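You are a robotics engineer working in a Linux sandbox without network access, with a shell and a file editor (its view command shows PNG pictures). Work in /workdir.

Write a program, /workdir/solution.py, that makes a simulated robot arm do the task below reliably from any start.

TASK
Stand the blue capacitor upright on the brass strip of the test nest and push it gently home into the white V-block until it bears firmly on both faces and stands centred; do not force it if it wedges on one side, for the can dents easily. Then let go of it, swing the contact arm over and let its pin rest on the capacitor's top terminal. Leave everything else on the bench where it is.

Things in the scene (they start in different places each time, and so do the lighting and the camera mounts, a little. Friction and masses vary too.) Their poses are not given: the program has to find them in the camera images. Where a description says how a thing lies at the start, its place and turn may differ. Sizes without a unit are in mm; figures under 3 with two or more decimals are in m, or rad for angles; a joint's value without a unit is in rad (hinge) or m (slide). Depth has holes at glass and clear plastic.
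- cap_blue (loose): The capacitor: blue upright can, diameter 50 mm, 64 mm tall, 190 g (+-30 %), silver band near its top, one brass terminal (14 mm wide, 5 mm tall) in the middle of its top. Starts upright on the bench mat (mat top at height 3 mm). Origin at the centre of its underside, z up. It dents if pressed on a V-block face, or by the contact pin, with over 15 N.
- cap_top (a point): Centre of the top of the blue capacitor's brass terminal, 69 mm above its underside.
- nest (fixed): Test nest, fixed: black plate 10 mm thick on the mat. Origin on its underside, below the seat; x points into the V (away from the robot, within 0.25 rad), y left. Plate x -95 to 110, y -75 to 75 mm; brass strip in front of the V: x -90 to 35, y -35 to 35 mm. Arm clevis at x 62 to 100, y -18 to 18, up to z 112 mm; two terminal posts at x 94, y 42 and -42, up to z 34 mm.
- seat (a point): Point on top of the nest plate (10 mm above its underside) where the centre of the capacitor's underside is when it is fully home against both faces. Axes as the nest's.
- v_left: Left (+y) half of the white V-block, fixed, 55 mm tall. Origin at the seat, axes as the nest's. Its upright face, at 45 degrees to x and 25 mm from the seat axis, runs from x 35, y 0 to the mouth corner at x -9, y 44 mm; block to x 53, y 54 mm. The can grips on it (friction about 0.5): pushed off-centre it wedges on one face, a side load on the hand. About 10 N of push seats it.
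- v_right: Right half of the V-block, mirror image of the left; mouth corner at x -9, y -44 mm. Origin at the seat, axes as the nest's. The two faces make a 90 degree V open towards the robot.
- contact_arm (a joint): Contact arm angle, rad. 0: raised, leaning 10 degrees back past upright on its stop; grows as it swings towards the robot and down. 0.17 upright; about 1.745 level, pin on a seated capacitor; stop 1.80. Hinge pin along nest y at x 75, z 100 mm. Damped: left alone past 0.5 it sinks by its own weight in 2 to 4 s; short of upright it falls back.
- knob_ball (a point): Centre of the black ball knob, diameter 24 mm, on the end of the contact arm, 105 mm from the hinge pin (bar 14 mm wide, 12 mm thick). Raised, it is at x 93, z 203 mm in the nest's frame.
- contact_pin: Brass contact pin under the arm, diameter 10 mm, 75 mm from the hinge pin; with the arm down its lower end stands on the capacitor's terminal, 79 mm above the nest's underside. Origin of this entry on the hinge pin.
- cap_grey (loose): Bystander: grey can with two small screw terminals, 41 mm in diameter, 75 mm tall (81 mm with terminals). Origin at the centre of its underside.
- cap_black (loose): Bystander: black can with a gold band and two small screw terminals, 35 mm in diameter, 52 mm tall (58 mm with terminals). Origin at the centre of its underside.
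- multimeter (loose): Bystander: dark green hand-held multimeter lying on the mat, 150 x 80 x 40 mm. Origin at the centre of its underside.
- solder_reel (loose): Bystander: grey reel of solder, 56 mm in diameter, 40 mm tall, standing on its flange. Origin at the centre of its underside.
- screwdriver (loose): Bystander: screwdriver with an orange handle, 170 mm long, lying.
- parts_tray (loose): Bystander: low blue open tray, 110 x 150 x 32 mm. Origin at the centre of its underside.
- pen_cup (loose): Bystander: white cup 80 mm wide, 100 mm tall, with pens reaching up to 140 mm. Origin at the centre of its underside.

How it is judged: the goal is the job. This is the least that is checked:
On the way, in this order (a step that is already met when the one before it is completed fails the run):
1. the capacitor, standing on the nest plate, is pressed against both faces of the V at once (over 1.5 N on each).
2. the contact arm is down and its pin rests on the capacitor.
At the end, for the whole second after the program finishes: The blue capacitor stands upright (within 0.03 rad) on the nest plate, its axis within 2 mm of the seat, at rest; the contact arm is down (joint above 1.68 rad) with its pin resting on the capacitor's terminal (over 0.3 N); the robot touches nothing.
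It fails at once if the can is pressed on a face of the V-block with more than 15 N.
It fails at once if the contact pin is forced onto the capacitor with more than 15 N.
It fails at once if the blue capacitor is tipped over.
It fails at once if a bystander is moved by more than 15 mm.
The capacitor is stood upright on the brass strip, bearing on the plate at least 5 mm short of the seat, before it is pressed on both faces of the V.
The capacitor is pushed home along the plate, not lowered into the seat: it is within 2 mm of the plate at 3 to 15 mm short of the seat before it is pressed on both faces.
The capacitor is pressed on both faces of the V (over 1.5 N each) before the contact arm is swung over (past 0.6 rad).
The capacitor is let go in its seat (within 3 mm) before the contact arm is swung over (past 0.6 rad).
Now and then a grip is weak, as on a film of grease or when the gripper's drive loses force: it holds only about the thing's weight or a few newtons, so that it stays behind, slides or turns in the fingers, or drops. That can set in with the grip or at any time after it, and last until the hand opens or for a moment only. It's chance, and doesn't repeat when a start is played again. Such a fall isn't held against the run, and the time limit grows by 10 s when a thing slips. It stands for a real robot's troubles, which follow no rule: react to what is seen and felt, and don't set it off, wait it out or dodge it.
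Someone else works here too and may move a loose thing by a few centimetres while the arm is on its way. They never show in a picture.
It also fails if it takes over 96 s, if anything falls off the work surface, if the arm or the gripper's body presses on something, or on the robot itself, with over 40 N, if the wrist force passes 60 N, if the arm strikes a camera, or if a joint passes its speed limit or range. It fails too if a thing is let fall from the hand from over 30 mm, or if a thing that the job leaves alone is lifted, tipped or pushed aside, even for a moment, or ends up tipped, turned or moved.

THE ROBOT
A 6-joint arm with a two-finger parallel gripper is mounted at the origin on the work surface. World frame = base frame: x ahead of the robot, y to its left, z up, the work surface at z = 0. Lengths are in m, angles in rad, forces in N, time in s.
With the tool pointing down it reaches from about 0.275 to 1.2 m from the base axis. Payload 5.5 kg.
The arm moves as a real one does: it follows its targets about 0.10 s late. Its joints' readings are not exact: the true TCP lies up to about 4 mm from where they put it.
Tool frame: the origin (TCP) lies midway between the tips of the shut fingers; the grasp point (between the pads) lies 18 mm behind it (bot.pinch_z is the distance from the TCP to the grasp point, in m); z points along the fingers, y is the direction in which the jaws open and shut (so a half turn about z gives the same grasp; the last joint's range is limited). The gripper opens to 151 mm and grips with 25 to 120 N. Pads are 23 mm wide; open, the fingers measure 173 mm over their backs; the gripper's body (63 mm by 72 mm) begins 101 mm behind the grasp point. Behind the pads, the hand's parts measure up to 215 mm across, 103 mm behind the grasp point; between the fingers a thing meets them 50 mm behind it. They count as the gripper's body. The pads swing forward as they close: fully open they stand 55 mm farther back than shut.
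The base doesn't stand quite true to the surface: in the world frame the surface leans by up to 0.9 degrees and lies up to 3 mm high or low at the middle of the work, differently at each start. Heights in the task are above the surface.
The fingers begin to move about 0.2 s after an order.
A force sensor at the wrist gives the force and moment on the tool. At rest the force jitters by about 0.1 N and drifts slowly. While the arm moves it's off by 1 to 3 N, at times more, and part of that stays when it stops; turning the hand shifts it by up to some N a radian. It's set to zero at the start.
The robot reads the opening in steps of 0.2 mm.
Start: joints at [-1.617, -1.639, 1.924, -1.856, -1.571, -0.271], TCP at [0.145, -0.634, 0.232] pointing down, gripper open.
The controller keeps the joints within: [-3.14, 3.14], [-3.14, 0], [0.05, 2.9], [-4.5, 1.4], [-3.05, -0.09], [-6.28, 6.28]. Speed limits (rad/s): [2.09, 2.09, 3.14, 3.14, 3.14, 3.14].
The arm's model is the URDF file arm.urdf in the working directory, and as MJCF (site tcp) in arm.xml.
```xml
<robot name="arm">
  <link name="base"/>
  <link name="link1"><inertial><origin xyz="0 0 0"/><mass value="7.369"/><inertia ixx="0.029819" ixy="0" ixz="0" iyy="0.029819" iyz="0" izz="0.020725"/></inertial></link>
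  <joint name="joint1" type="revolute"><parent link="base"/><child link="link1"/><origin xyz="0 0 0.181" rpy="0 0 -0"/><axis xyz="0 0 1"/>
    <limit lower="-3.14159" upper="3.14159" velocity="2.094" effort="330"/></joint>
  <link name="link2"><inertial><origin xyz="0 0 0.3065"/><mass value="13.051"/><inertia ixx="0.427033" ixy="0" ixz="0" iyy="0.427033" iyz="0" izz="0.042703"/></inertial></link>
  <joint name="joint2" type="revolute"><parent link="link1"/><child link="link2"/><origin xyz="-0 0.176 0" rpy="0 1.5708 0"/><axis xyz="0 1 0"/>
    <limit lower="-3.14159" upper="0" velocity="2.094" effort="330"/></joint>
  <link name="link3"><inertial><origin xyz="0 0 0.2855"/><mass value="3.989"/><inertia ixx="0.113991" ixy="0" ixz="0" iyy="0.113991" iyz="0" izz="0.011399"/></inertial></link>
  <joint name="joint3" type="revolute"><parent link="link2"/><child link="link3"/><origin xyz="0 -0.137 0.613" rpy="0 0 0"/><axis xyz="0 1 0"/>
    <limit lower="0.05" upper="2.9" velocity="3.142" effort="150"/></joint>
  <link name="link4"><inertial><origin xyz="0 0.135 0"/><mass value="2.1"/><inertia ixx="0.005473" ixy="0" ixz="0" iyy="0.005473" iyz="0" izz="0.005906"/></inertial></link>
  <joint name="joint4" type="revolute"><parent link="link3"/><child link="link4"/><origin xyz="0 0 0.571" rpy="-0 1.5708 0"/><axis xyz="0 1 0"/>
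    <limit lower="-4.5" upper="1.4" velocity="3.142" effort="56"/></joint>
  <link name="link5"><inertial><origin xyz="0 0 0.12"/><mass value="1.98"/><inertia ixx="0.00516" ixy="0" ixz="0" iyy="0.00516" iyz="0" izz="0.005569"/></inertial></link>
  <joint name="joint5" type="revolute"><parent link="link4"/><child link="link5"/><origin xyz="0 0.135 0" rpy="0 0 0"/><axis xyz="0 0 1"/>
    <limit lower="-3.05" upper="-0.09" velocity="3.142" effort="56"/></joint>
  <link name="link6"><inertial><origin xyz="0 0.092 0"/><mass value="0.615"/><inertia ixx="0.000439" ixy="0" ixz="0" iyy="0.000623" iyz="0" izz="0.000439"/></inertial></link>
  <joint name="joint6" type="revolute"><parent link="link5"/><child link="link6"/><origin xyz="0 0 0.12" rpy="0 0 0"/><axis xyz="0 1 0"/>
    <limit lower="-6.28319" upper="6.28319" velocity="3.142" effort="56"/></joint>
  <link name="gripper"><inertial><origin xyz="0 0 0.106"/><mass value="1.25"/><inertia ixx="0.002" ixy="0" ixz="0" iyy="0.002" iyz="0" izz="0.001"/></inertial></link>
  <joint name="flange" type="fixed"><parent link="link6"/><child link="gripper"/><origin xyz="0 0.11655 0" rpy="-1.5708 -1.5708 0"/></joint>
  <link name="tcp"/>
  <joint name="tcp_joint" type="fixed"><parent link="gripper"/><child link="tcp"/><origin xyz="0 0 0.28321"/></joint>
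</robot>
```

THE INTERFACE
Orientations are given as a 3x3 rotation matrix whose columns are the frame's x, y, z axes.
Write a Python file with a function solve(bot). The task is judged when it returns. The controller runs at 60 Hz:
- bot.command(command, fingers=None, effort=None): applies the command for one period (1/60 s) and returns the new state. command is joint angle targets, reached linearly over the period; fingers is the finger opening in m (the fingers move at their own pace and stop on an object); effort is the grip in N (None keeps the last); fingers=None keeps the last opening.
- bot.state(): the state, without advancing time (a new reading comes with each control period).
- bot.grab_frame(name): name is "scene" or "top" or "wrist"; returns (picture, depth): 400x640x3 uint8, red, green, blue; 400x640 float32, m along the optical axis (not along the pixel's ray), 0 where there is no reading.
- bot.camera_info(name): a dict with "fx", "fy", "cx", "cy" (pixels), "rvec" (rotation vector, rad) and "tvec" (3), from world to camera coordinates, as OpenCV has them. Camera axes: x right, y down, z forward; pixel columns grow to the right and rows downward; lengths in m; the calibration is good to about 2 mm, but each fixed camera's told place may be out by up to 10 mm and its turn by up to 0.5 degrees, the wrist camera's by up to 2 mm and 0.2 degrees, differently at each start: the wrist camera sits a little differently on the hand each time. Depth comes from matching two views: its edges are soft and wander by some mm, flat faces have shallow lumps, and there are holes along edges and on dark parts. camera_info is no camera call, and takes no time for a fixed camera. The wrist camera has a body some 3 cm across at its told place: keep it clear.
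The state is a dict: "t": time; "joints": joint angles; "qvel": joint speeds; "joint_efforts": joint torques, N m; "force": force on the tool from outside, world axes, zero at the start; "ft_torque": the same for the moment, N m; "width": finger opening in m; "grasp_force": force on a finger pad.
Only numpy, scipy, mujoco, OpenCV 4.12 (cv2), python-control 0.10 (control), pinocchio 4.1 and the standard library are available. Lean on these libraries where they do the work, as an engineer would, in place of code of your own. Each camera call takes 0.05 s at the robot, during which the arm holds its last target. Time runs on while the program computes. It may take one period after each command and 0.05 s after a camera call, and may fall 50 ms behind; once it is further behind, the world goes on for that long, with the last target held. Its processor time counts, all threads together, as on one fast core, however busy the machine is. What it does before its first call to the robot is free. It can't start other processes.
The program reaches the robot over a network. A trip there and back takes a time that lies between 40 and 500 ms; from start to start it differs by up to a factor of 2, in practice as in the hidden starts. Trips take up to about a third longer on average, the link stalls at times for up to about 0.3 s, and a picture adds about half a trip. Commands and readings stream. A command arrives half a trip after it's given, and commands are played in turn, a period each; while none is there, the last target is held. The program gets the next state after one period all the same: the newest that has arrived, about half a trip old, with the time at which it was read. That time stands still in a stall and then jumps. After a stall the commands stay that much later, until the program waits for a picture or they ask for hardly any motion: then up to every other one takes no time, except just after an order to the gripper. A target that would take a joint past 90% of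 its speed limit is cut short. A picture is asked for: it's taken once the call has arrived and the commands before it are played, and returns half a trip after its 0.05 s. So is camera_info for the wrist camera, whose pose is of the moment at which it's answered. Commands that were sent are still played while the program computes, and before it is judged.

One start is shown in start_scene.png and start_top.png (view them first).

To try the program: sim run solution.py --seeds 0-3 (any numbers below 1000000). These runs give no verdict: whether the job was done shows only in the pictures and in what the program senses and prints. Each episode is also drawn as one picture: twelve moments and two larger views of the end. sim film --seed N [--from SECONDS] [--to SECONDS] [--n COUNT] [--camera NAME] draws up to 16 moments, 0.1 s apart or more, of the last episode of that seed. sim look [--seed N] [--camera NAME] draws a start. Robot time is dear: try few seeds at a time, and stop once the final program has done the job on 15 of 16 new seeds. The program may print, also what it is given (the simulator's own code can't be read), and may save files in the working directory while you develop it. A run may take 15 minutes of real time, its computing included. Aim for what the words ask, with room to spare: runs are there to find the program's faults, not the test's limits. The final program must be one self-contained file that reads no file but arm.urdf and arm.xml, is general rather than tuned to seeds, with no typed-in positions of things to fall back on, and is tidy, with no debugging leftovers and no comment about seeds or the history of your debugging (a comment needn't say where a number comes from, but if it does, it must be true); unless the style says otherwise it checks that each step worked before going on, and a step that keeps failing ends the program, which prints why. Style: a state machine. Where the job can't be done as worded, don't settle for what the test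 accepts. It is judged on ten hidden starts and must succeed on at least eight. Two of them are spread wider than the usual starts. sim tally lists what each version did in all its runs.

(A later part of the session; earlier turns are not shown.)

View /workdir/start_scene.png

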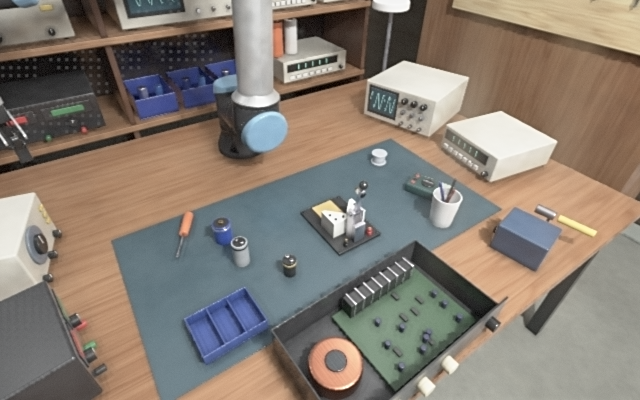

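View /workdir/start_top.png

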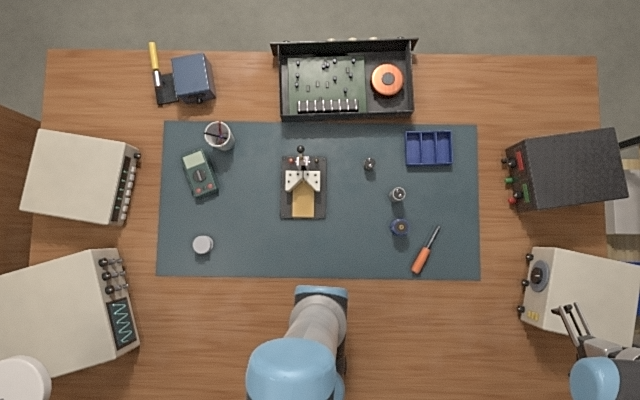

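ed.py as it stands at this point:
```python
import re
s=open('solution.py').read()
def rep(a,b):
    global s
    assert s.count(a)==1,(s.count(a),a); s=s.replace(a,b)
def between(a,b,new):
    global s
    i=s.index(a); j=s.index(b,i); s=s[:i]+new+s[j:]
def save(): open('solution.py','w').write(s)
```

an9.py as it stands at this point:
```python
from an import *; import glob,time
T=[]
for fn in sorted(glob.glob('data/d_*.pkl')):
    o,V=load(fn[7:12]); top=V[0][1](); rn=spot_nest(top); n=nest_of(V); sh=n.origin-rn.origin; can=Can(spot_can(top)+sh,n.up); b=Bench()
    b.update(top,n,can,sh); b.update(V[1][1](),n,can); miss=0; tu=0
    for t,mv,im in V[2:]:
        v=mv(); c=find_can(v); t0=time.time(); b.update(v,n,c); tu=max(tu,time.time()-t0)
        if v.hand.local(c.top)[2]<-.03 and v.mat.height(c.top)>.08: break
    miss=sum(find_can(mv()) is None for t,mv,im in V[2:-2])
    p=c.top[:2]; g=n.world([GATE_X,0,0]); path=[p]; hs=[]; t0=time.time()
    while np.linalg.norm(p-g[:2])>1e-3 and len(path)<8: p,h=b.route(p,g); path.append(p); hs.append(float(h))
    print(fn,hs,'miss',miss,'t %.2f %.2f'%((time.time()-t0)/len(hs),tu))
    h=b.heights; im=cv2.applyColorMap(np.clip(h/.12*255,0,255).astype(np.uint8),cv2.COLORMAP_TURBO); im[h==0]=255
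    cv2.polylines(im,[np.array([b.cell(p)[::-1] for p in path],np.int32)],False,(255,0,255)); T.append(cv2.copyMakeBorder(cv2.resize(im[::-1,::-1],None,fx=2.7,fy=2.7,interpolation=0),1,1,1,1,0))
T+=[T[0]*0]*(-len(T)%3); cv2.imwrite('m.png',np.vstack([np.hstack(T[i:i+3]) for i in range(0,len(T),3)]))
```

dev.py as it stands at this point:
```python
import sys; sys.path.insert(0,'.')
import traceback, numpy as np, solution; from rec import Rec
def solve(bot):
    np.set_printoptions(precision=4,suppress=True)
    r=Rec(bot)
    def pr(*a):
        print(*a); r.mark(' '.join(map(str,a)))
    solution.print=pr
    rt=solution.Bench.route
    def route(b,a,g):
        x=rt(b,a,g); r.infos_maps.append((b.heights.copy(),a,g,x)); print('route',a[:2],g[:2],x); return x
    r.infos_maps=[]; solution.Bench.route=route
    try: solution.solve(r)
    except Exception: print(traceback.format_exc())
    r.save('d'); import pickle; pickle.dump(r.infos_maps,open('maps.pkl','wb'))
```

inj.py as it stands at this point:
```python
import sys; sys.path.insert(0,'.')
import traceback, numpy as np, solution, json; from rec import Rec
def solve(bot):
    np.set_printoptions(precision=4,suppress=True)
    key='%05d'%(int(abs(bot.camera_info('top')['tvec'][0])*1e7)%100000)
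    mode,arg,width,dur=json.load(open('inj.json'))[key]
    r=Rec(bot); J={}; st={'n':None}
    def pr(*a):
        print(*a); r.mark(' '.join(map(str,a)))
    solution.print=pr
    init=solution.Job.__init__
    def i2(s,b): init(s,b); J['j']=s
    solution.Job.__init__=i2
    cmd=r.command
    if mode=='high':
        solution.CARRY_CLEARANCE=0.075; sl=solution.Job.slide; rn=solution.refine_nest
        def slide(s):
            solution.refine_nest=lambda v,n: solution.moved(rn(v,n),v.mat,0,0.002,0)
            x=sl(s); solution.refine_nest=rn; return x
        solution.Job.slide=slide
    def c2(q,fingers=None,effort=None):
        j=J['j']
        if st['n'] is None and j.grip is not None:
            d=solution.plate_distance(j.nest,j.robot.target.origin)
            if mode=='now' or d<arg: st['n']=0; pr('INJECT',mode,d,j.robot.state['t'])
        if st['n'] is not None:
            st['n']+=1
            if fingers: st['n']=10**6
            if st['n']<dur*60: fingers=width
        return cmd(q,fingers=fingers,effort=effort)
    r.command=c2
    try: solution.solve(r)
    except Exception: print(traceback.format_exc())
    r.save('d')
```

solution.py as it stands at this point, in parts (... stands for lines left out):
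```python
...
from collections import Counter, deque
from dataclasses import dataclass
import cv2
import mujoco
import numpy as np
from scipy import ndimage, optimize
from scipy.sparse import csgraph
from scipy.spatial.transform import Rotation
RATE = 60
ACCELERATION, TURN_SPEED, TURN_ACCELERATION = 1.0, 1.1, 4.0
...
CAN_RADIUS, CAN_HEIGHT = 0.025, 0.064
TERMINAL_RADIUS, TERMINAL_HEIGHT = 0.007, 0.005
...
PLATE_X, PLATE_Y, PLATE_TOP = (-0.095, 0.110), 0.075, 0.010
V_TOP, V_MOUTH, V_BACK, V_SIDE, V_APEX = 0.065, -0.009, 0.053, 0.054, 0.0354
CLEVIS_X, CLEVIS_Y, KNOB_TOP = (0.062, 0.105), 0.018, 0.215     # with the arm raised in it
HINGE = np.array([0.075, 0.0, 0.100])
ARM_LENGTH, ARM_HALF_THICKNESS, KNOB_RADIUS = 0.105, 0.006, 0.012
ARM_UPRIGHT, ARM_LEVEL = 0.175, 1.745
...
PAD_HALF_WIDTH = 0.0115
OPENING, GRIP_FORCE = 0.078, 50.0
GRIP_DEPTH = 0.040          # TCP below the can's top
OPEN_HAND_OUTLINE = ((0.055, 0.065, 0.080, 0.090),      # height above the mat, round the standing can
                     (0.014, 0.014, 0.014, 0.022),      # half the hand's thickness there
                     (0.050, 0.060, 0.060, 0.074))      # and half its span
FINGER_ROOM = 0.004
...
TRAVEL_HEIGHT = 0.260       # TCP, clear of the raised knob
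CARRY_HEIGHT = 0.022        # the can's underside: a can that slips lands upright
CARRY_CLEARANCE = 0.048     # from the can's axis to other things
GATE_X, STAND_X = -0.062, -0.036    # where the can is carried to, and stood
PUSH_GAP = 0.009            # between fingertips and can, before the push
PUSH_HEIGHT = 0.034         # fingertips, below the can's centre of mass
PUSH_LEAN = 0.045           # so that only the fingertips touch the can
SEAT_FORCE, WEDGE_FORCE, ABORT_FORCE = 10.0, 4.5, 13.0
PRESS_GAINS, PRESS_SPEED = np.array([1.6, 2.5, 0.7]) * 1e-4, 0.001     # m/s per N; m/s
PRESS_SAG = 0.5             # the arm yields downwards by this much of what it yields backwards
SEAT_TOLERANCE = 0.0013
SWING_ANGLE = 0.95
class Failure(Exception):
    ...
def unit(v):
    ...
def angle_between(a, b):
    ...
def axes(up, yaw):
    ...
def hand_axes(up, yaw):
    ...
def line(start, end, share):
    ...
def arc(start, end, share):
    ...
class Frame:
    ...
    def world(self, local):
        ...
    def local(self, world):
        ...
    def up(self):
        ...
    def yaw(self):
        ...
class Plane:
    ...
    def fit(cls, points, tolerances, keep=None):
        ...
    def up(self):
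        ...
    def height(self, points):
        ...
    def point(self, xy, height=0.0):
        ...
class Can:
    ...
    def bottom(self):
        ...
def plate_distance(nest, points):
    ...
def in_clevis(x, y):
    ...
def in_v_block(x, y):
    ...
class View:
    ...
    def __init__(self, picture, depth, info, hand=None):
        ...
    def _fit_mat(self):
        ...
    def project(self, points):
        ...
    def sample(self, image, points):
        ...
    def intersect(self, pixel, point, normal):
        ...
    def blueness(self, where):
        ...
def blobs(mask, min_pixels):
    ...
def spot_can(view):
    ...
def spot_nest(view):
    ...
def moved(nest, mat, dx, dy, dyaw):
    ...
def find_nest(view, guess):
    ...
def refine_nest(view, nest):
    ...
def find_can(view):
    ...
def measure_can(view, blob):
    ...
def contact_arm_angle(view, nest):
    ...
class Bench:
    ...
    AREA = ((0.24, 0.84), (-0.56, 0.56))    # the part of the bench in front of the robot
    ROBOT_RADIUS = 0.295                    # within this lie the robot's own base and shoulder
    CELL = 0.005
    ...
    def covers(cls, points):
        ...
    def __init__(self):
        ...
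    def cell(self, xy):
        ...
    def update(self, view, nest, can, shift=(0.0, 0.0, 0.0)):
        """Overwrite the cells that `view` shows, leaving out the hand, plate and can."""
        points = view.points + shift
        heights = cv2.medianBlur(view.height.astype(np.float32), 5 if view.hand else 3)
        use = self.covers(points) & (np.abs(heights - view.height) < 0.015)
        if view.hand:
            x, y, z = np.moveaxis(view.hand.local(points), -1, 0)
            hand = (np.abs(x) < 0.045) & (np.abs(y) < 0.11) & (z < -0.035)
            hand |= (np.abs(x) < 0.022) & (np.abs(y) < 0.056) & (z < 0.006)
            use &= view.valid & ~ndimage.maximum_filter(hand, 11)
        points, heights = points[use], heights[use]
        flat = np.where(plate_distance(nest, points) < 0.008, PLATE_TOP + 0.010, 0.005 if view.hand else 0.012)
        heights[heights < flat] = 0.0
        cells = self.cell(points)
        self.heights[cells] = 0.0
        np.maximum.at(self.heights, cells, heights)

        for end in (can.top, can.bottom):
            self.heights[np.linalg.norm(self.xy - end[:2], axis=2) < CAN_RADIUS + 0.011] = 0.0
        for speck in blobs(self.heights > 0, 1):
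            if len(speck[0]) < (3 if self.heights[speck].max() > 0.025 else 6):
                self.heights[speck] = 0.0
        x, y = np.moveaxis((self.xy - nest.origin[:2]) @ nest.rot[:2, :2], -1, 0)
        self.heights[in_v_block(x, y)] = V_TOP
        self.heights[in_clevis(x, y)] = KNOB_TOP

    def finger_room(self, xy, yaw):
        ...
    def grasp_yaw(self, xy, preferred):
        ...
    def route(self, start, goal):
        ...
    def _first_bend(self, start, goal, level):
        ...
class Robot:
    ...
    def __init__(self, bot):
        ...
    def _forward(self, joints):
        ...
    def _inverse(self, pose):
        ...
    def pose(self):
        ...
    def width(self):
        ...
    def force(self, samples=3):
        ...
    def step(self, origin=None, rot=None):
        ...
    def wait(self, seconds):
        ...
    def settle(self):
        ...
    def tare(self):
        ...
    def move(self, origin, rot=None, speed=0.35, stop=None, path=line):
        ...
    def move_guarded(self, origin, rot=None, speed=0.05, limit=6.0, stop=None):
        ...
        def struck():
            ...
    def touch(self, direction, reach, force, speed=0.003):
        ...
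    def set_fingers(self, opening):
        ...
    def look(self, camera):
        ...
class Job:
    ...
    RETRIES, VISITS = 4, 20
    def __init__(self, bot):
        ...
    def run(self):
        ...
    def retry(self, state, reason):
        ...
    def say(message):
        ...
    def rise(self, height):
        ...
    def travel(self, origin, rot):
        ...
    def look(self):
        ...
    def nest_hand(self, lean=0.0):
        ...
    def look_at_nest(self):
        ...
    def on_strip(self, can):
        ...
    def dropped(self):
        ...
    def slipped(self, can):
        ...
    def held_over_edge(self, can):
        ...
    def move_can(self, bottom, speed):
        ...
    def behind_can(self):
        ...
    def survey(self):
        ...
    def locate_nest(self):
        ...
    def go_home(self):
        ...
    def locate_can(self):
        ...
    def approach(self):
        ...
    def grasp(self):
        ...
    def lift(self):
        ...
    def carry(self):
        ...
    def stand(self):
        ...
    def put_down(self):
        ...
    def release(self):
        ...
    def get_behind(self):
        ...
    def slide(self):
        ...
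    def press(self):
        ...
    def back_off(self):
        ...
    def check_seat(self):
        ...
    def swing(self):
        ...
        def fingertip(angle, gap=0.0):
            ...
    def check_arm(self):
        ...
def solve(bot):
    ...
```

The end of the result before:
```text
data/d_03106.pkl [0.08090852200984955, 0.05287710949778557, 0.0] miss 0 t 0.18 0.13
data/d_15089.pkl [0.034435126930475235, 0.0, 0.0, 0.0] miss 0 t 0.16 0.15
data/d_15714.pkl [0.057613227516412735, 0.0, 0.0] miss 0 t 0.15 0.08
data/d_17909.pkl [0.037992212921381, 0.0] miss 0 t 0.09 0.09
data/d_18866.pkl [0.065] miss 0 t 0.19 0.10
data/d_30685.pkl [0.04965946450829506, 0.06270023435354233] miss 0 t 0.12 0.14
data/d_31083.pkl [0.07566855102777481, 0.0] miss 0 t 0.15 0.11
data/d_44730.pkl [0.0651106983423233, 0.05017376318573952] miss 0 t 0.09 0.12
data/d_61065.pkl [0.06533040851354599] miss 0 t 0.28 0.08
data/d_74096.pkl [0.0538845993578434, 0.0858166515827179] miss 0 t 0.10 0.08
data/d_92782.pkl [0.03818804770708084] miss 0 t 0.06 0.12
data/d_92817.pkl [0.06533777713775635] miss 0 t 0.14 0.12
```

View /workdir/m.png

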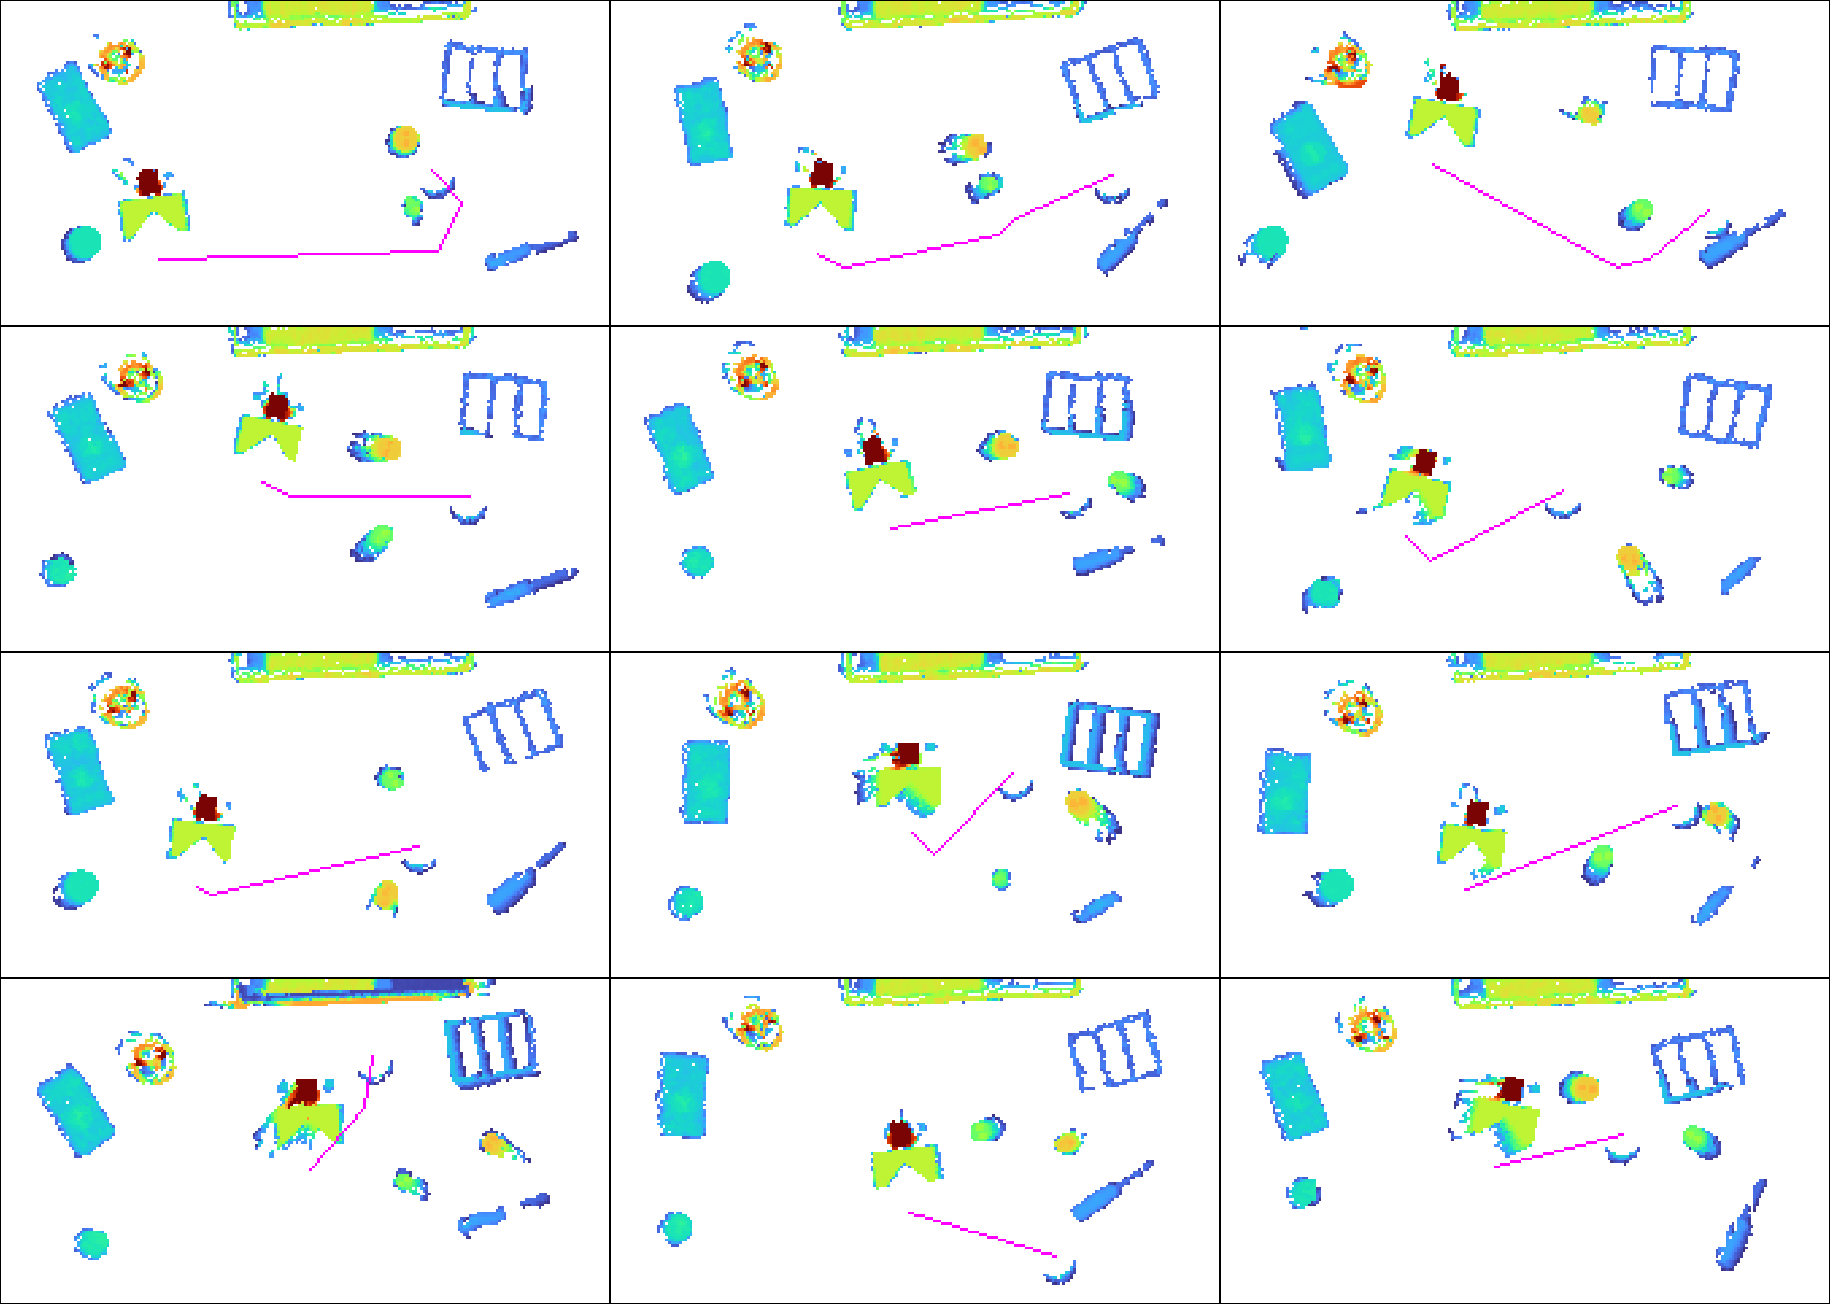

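```bash
cd /workdir; python - <<'E'
from ed import *
between('        use = self.covers(points) & (np.abs(heights','        points, heights = points[use]','''        # Depth edges are soft: points on them hang in the air behind things.
        use = ndimage.morphological_gradient(view.depth, 3) < (0.012 if view.hand else 0.02)
        if view.hand:
            x, y, z = np.moveaxis(view.hand.local(points), -1, 0)
            hand = (np.abs(x) < 0.045) & (np.abs(y) < 0.11) & (z < -0.035)
            hand |= (np.abs(x) < 0.022) & (np.abs(y) < 0.056) & (z < 0.006)
            use &= view.valid & ~ndimage.maximum_filter(hand, 11)
        else:
            use |= (heights > 0.07) & (plate_distance(nest, points) > 0.03)     # tall thin things are all edge
        use &= self.covers(points)
''')
save()
E
OMP_NUM_THREADS=1 OPENBLAS_NUM_THREADS=1 python an9.py
```

View /workdir/m.png

```text
data/d_03106.pkl [0.0, 0.0, 0.0] miss 0 t 0.10 0.13
data/d_15089.pkl [0.0, 0.0, 0.0] miss 0 t 0.11 0.09
data/d_15714.pkl [0.0, 0.0] miss 0 t 0.11 0.09
data/d_17909.pkl [0.0, 0.0] miss 0 t 0.06 0.09
data/d_18866.pkl [0.0] miss 0 t 0.08 0.10
data/d_30685.pkl [0.0, 0.0] miss 0 t 0.10 0.13
data/d_31083.pkl [0.0, 0.0] miss 0 t 0.14 0.12
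data/d_44730.pkl [0.0, 0.0] miss 0 t 0.06 0.11
data/d_61065.pkl [0.0587850846350193, 0.0] miss 0 t 0.18 0.11
data/d_74096.pkl [0.0, 0.0] miss 0 t 0.04 0.10
data/d_92782.pkl [0.0] miss 0 t 0.05 0.10
data/d_92817.pkl [0.0, 0.0] miss 0 t 0.04 0.09
```

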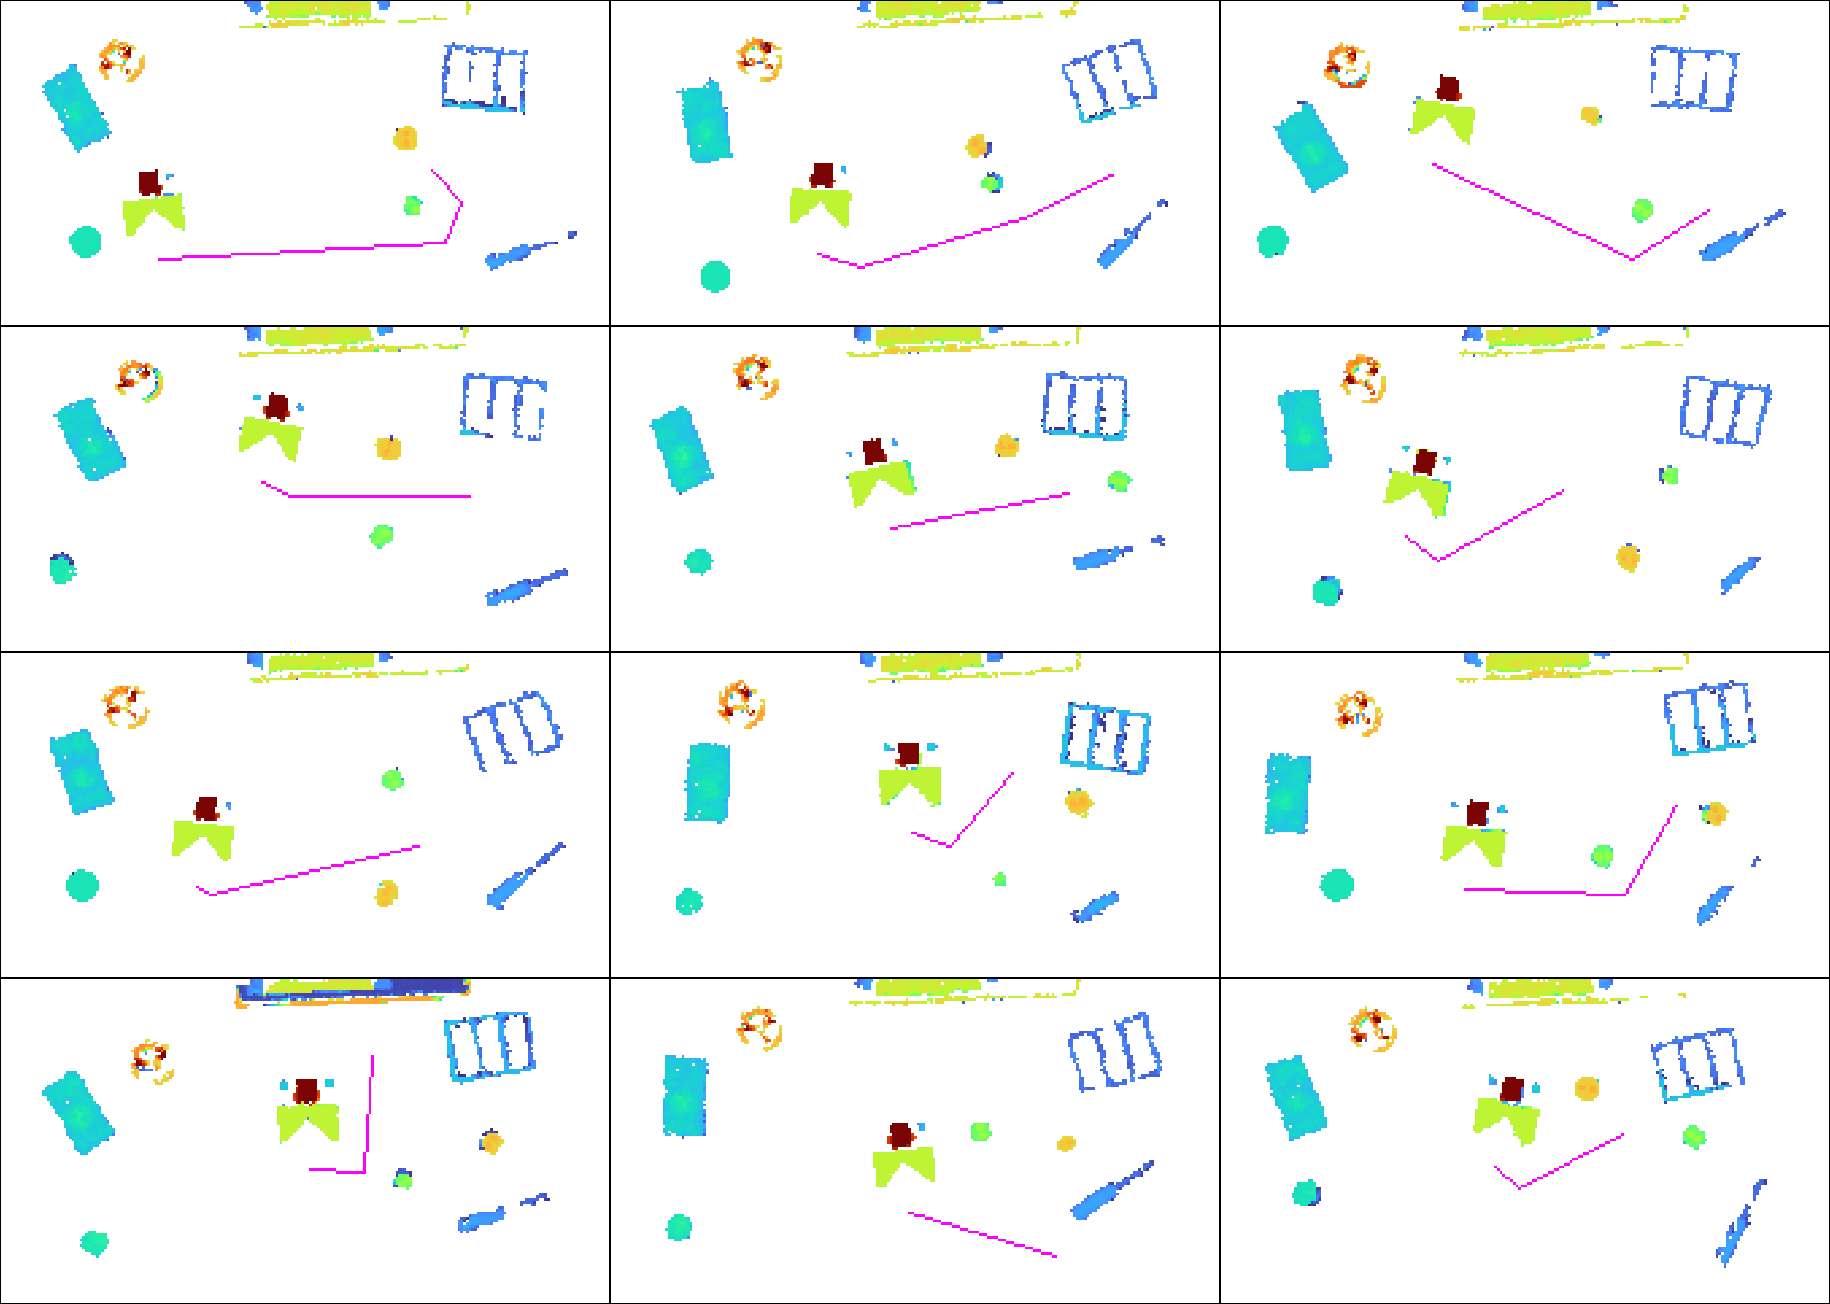

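```bash
cd /workdir; python - <<'E'
from ed import *
rep("use |= (heights > 0.07) & (plate_distance(nest, points) > 0.03)     # tall thin things are all edge","use |= (heights > 0.04) & (plate_distance(nest, points) > 0.02)     # from afar, slim things are mostly edge")
save()
E
awk 'length>120' solution.py; OMP_NUM_THREADS=1 python an9.py | cut -c1-70; sim run dev.py --seeds 101 | grep -v drawn | sed -n '1,2p;8,22p;30,40p';  sim run dev.py --seeds 7 | grep -v -e drawn -e ' s  [a-z_]*$'; echo '{"44730":["d",0.008,0.053,99]}' > inj.json; sim run inj.py --seeds 3 | grep -v -e drawn -e ' s  [a-z_]*$'
```

```text
data/d_03106.pkl [0.0, 0.0, 0.0] miss 0 t 0.16 0.12
data/d_15089.pkl [0.0, 0.0, 0.0] miss 0 t 0.11 0.10
data/d_15714.pkl [0.0, 0.0] miss 0 t 0.12 0.09
data/d_17909.pkl [0.0, 0.0] miss 0 t 0.08 0.10
data/d_18866.pkl [0.0] miss 0 t 0.13 0.12
data/d_30685.pkl [0.0, 0.0] miss 0 t 0.06 0.13
data/d_31083.pkl [0.0, 0.0] miss 0 t 0.12 0.10
data/d_44730.pkl [0.0, 0.0] miss 0 t 0.10 0.10
data/d_61065.pkl [0.0587850846350193, 0.0] miss 0 t 0.16 0.13
data/d_74096.pkl [0.0, 0.0] miss 0 t 0.04 0.10
data/d_92782.pkl [0.0] miss 0 t 0.03 0.08
data/d_92817.pkl [0.0, 0.0] miss 0 t 0.03 0.11
seed 101: ran (50.21 s, 0.73 s of it while the program computed)
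  peaks (forces smoothed over 0.04 s; joint_speed as a share of its limit): {'wrist_N': 9.64, 'joint_speed': 0.41}
      9.8 s  grasp
     12.7 s  lift
     13.3 s  carry
    route [ 0.6973 -0.1218] [ 0.489  -0.0071] (array([ 0.4825, -0.1075]), 0.0)
     15.6 s  carry
    route [ 0.5736 -0.1136] [ 0.489  -0.0071] (array([ 0.4825, -0.1075]), 0.0)
     18.0 s  carry
    route [ 0.4825 -0.1075] [ 0.489  -0.0071] (array([ 0.489 , -0.0071]), 0.0)
     20.5 s  carry
     20.9 s  stand
     21.9 s  put_down
     23.5 s  release
     25.1 s  locate_can
     25.6 s  get_behind
     28.4 s  slide
             the contact arm rests at 1.738 rad
    Done: the capacitor is seated and the pin rests on its terminal.
    saved data/d_74096.pkl
1 run
seed 7: ran (55.88 s, 0.84 s of it while the program computed)
  peaks (forces smoothed over 0.04 s; joint_speed as a share of its limit): {'wrist_N': 9.97, 'joint_speed': 0.42}
  printed:
    route [ 0.5607 -0.2763] [0.4004 0.1121] (array([ 0.3925, -0.1825]), 0.0)
    route [ 0.4766 -0.2294] [0.4004 0.1121] (array([ 0.3925, -0.2125]), 0.0)
    route [ 0.3925 -0.2125] [0.4004 0.1121] (array([0.4004, 0.1121]), 0.0)
    route [ 0.3951 -0.1059] [0.4004 0.1121] (array([0.3775, 0.0575]), 0.0)
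    route [0.3834 0.003 ] [0.4004 0.1121] (array([0.4004, 0.1121]), 0.0)
             push 9.3 N, side load -0.1 N
             the can stands 0.3 mm from the seat
             the contact arm rests at 1.743 rad
    Done: the capacitor is seated and the pin rests on its terminal.
    saved data/d_61065.pkl
1 run
seed 3: ran (59.96 s, 0.82 s of it while the program computed)
  peaks (forces smoothed over 0.04 s; joint_speed as a share of its limit): {'wrist_N': 10.94, 'joint_speed': 0.42}; upsets: ['cap_blue was moved 25 mm at 2.5 s']
  printed:
    INJECT d 0.007986347879062633 17.4
             felt the load change on the way
             the can has slid in the fingers, but is still held
             the can slipped
             push 9.3 N, side load -0.3 N
             the can stands 0.3 mm from the seat
             the contact arm rests at 1.741 rad
    Done: the capacitor is seated and the pin rests on its terminal.
    saved data/d_44730.pkl
1 run
```

```bash
cd /workdir; sim run solution.py --seeds 200-207 > f1.txt; grep -v -e ' s  [a-z_]*$' -e printed: -e drawn f1.txt
```

```text
seed 200: ran (58.64 s, 0.96 s of it while the program computed)
  peaks (forces smoothed over 0.04 s; joint_speed as a share of its limit): {'wrist_N': 11.37, 'joint_speed': 0.43}
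             push 9.5 N, side load 0.2 N
             the can stands 0.3 mm from the seat
             the contact arm rests at 1.745 rad
    Done: the capacitor is seated and the pin rests on its terminal.
seed 201: ran (50.79 s, 0.68 s of it while the program computed)
  peaks (forces smoothed over 0.04 s; joint_speed as a share of its limit): {'wrist_N': 9.99, 'joint_speed': 0.41}
             push 9.1 N, side load -0.0 N
             the can stands 0.1 mm from the seat
             the contact arm rests at 1.737 rad
    Done: the capacitor is seated and the pin rests on its terminal.
seed 202: ran (52.77 s, 0.84 s of it while the program computed)
  peaks (forces smoothed over 0.04 s; joint_speed as a share of its limit): {'wrist_N': 11.24, 'joint_speed': 0.43}
             push 9.1 N, side load -0.2 N
             the can stands 0.3 mm from the seat
             the contact arm rests at 1.738 rad
    Done: the capacitor is seated and the pin rests on its terminal.
seed 203: ran (52.76 s, 0.61 s of it while the program computed)
  peaks (forces smoothed over 0.04 s; joint_speed as a share of its limit): {'wrist_N': 10.69, 'joint_speed': 0.42}; upsets: ['cap_blue was moved 23 mm at 9.2 s']
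             something was moved
             push 9.1 N, side load 0.1 N
             the can stands 0.0 mm from the seat
             the contact arm rests at 1.737 rad
    Done: the capacitor is seated and the pin rests on its terminal.
seed 204: ran (54.63 s, 0.56 s of it while the program computed)
  peaks (forces smoothed over 0.04 s; joint_speed as a share of its limit): {'wrist_N': 12.01, 'joint_speed': 0.43}
             push 9.2 N, side load 0.1 N
             the can stands 0.4 mm from the seat
             the contact arm rests at 1.742 rad
    Done: the capacitor is seated and the pin rests on its terminal.
seed 205: ran (59.43 s, 0.75 s of it while the program computed)
  peaks (forces smoothed over 0.04 s; joint_speed as a share of its limit): {'wrist_N': 10.96, 'joint_speed': 0.41}; upsets: ['cap_blue was moved 21 mm at 4.1 s']
             the can slipped
             push 9.3 N, side load -0.1 N
             the can stands 0.2 mm from the seat
             the contact arm rests at 1.742 rad
    Done: the capacitor is seated and the pin rests on its terminal.
seed 206: ran (58.08 s, 0.68 s of it while the program computed)
  peaks (forces smoothed over 0.04 s; joint_speed as a share of its limit): {'wrist_N': 10.6, 'joint_speed': 0.42}; upsets: ['cap_blue was moved 22 mm at 10.1 s']
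             something was moved
             push 9.4 N, side load 0.0 N
             the can stands 0.2 mm from the seat
             the contact arm rests at 1.740 rad
    Done: the capacitor is seated and the pin rests on its terminal.
seed 207: ran (50.96 s, 0.57 s of it while the program computed)
  peaks (forces smoothed over 0.04 s; joint_speed as a share of its limit): {'wrist_N': 11.32, 'joint_speed': 0.42}; upsets: ['cap_blue was moved 16 mm at 2.6 s']
             push 9.3 N, side load -0.2 N
             the can stands 0.2 mm from the seat
             the contact arm rests at 1.743 rad
    Done: the capacitor is seated and the pin rests on its terminal.
8 run
```

```bash
cd /workdir; sim run solution.py --seeds 208-215 > f2.txt; grep -v -e ' s  [a-z_]*$' -e printed: -e drawn f2.txt; sim tally | tail -2; grep -B4 -A4 "slipped" f1.txt; python - <<'E'
import cv2,glob,numpy as np
T=[]
for s in range(200,216):
    im=cv2.imread(glob.glob(f'pics/film_*_{s}.png')[0])[675:935,180:460].copy(); cv2.putText(im,str(s),(3,20),0,.6,(0,255,255),2); T.append(cv2.resize(im,None,fx=1.4,fy=1.4))
cv2.imwrite('m.png',np.vstack([np.hstack(T[i:i+4]) for i in range(0,16,4)]))
E
```

View /workdir/m.png

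```text
seed 208: ran (53.55 s, 0.77 s of it while the program computed)
  peaks (forces smoothed over 0.04 s; joint_speed as a share of its limit): {'wrist_N': 10.7, 'joint_speed': 0.42}
             push 9.3 N, side load -0.3 N
             the can stands 0.1 mm from the seat
             the contact arm rests at 1.740 rad
    Done: the capacitor is seated and the pin rests on its terminal.
seed 209: ran (51.28 s, 0.67 s of it while the program computed)
  peaks (forces smoothed over 0.04 s; joint_speed as a share of its limit): {'wrist_N': 12.08, 'joint_speed': 0.42}
             push 9.3 N, side load -0.0 N
             the can stands 0.2 mm from the seat
             the contact arm rests at 1.742 rad
    Done: the capacitor is seated and the pin rests on its terminal.
seed 210: ran (57.48 s, 0.67 s of it while the program computed)
  peaks (forces smoothed over 0.04 s; joint_speed as a share of its limit): {'wrist_N': 10.81, 'joint_speed': 0.44}; upsets: ['cap_blue was moved 23 mm at 8.8 s']
             push 9.2 N, side load 0.1 N
             the can stands 0.3 mm from the seat
             the contact arm rests at 1.742 rad
    Done: the capacitor is seated and the pin rests on its terminal.
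seed 211: ran (49.28 s, 0.66 s of it while the program computed)
  peaks (forces smoothed over 0.04 s; joint_speed as a share of its limit): {'wrist_N': 9.68, 'joint_speed': 0.42}; upsets: ['cap_blue was moved 22 mm at 7.6 s']
             push 9.3 N, side load -0.1 N
             the can stands 0.2 mm from the seat
             the contact arm rests at 1.741 rad
    Done: the capacitor is seated and the pin rests on its terminal.
seed 212: ran (51.32 s, 0.88 s of it while the program computed)
  peaks (forces smoothed over 0.04 s; joint_speed as a share of its limit): {'wrist_N': 11.55, 'joint_speed': 0.38}
             push 9.3 N, side load -0.4 N
             the can stands 0.2 mm from the seat
             the contact arm rests at 1.736 rad
    Done: the capacitor is seated and the pin rests on its terminal.
seed 213: ran (51.54 s, 0.6 s of it while the program computed)
  peaks (forces smoothed over 0.04 s; joint_speed as a share of its limit): {'wrist_N': 10.05, 'joint_speed': 0.41}
             push 9.3 N, side load 0.1 N
             the can stands 0.2 mm from the seat
             the contact arm rests at 1.740 rad
    Done: the capacitor is seated and the pin rests on its terminal.
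seed 214: ran (52.35 s, 0.67 s of it while the program computed)
  peaks (forces smoothed over 0.04 s; joint_speed as a share of its limit): {'wrist_N': 10.92, 'joint_speed': 0.42}; upsets: ['cap_blue was moved 24 mm at 7.5 s']
             push 9.4 N, side load -0.1 N
             the can stands 0.3 mm from the seat
             the contact arm rests at 1.737 rad
    Done: the capacitor is seated and the pin rests on its terminal.
seed 215: ran (49.9 s, 0.78 s of it while the program computed)
  peaks (forces smoothed over 0.04 s; joint_speed as a share of its limit): {'wrist_N': 9.49, 'joint_speed': 0.42}; upsets: ['cap_blue was moved 25 mm at 7.3 s']
             push 9.3 N, side load -0.1 N
             the can stands 0.2 mm from the seat
             the contact arm rests at 1.740 rad
    Done: the capacitor is seated and the pin rests on its terminal.
8 run
version 7, dev.py: 3 runs, on seeds 7,101; peak wrist force 10 N, highest fall 0 mm, largest shift of a thing to be left alone 0 mm
version 8, solution.py as it stands: 16 runs, on seeds 200-215; peak wrist force 12 N, highest fall 0 mm, largest shift of a thing to be left alone 0 mm
      8.2 s  approach
     10.4 s  grasp
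     13.7 s  lift
     14.2 s  carry
             the can slipped
     15.0 s  put_down
     15.5 s  release
     17.1 s  locate_can
     17.9 s  approach
```

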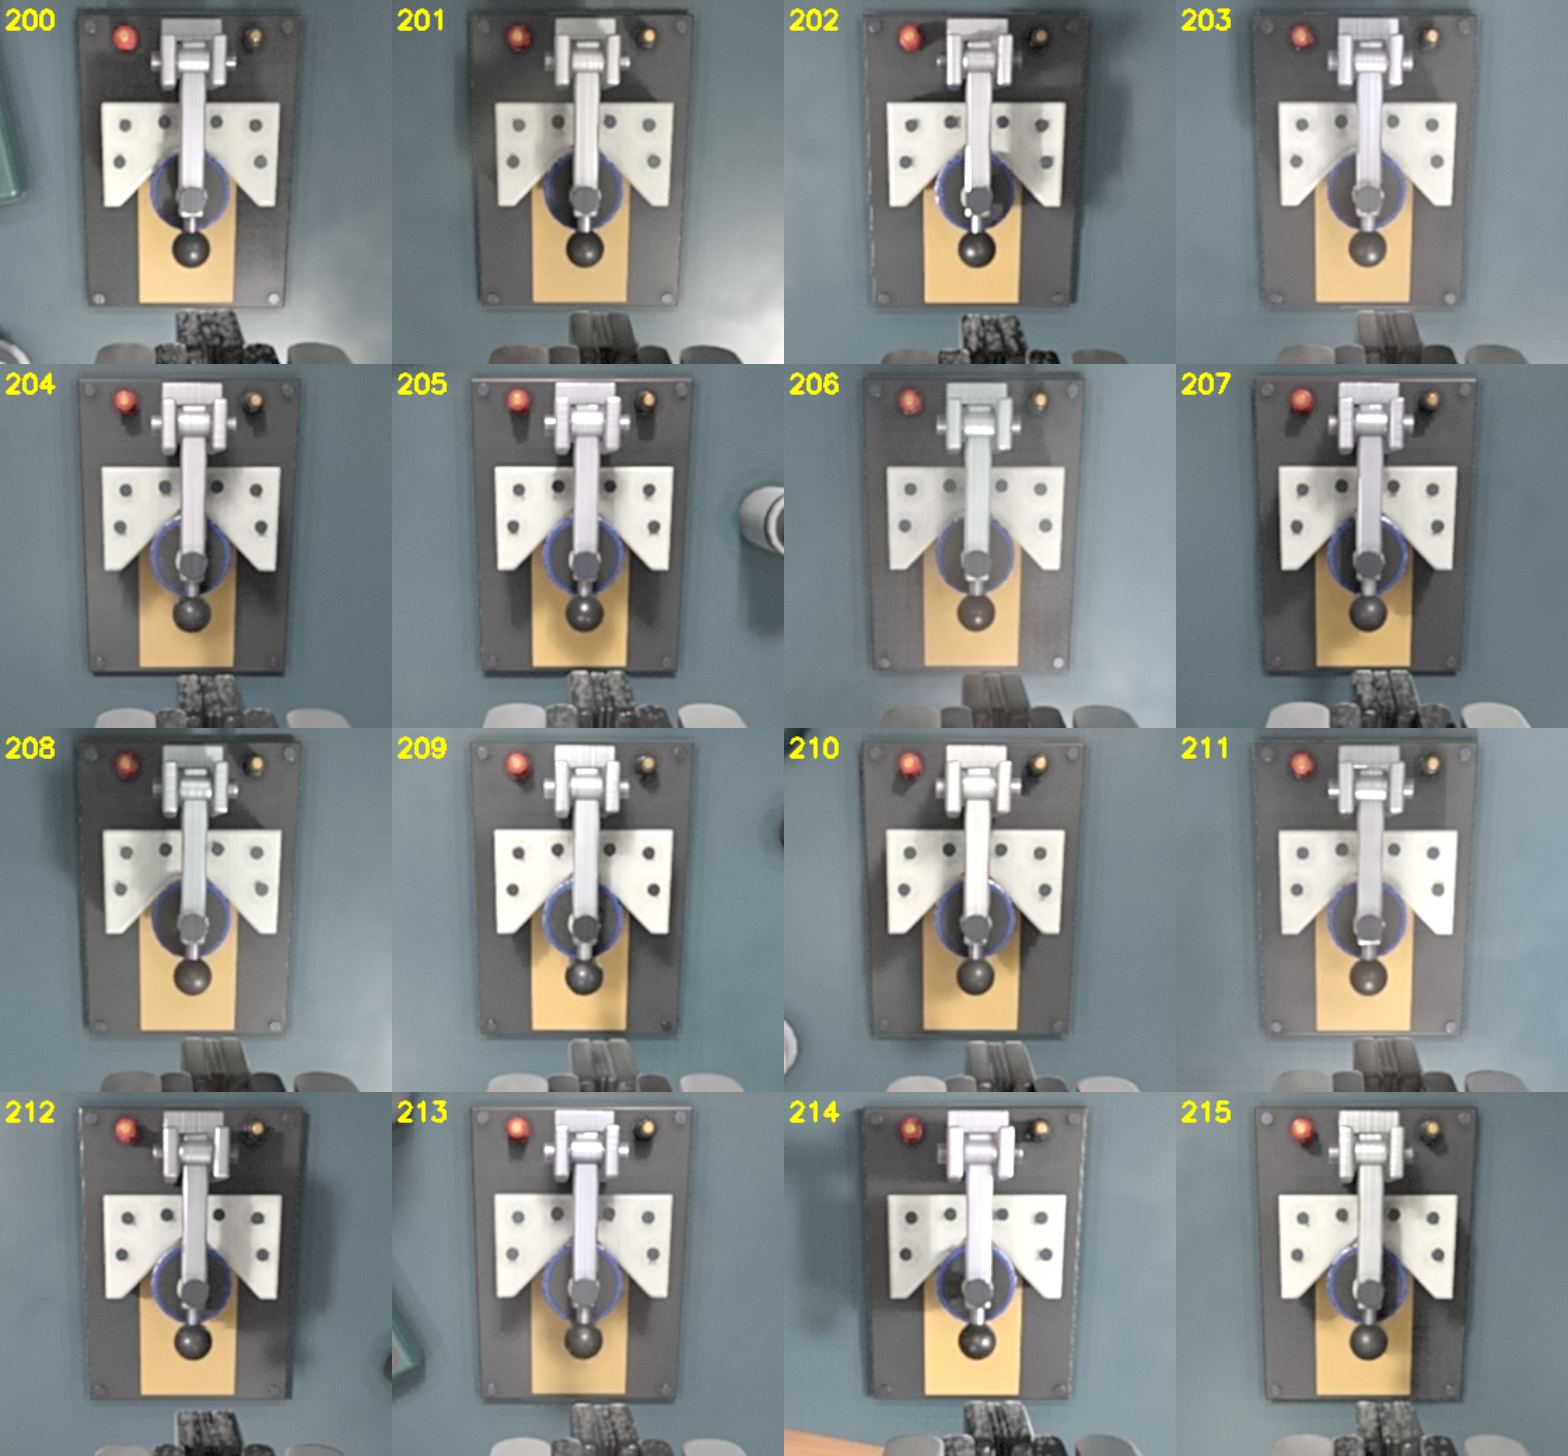

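```bash
cd /workdir; sim film --seed 205 --from 13.4 --to 15.2 --n 8 --camera wrist; cp $(ls -t pics/part_*205.png | head -1) /tmp/s205.png; mkdir -p /tmp/dev; mv an*.py base.py dev.py ed.py inj.* old.py probe*.py rec.py t[12].py v[012].py f[12].txt m*.png maps.pkl data /tmp/dev; rm -rf __pycache__; grep -n -i -e dbg -e seed -e "open(" solution.py; grep -c "was moved [0-9]" /tmp/dev/f?.txt; ls; sim tally | tail -1
```

View /tmp/s205.png

```text
picture: /workdir/pics/part_4_205.png
/tmp/dev/f1.txt:4
/tmp/dev/f2.txt:4
arm.urdf
arm.xml
pics
solution.py
start_scene.png
start_top.png
version 8, solution.py as it stands: 16 runs, on seeds 200-215; peak wrist force 12 N, highest fall 0 mm, largest shift of a thing to be left alone 0 mm
```

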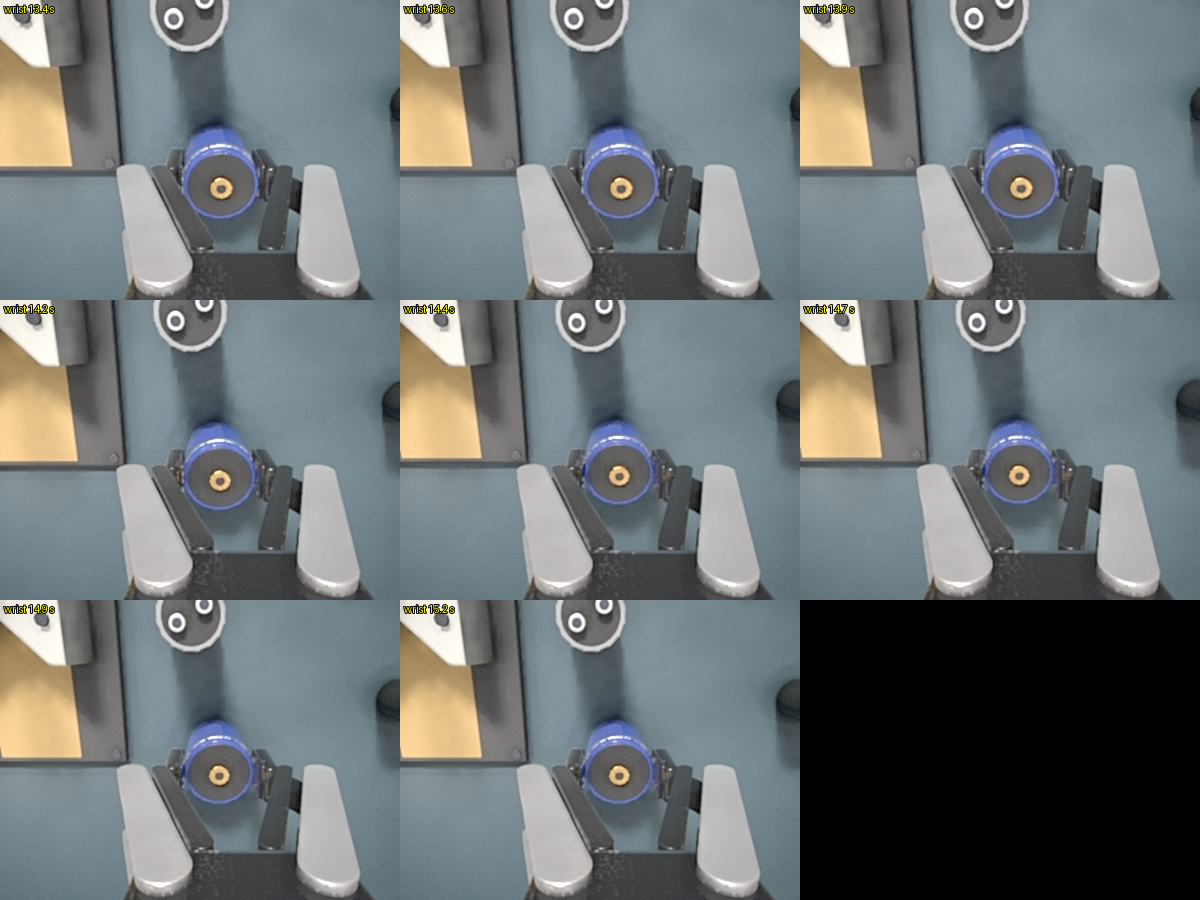

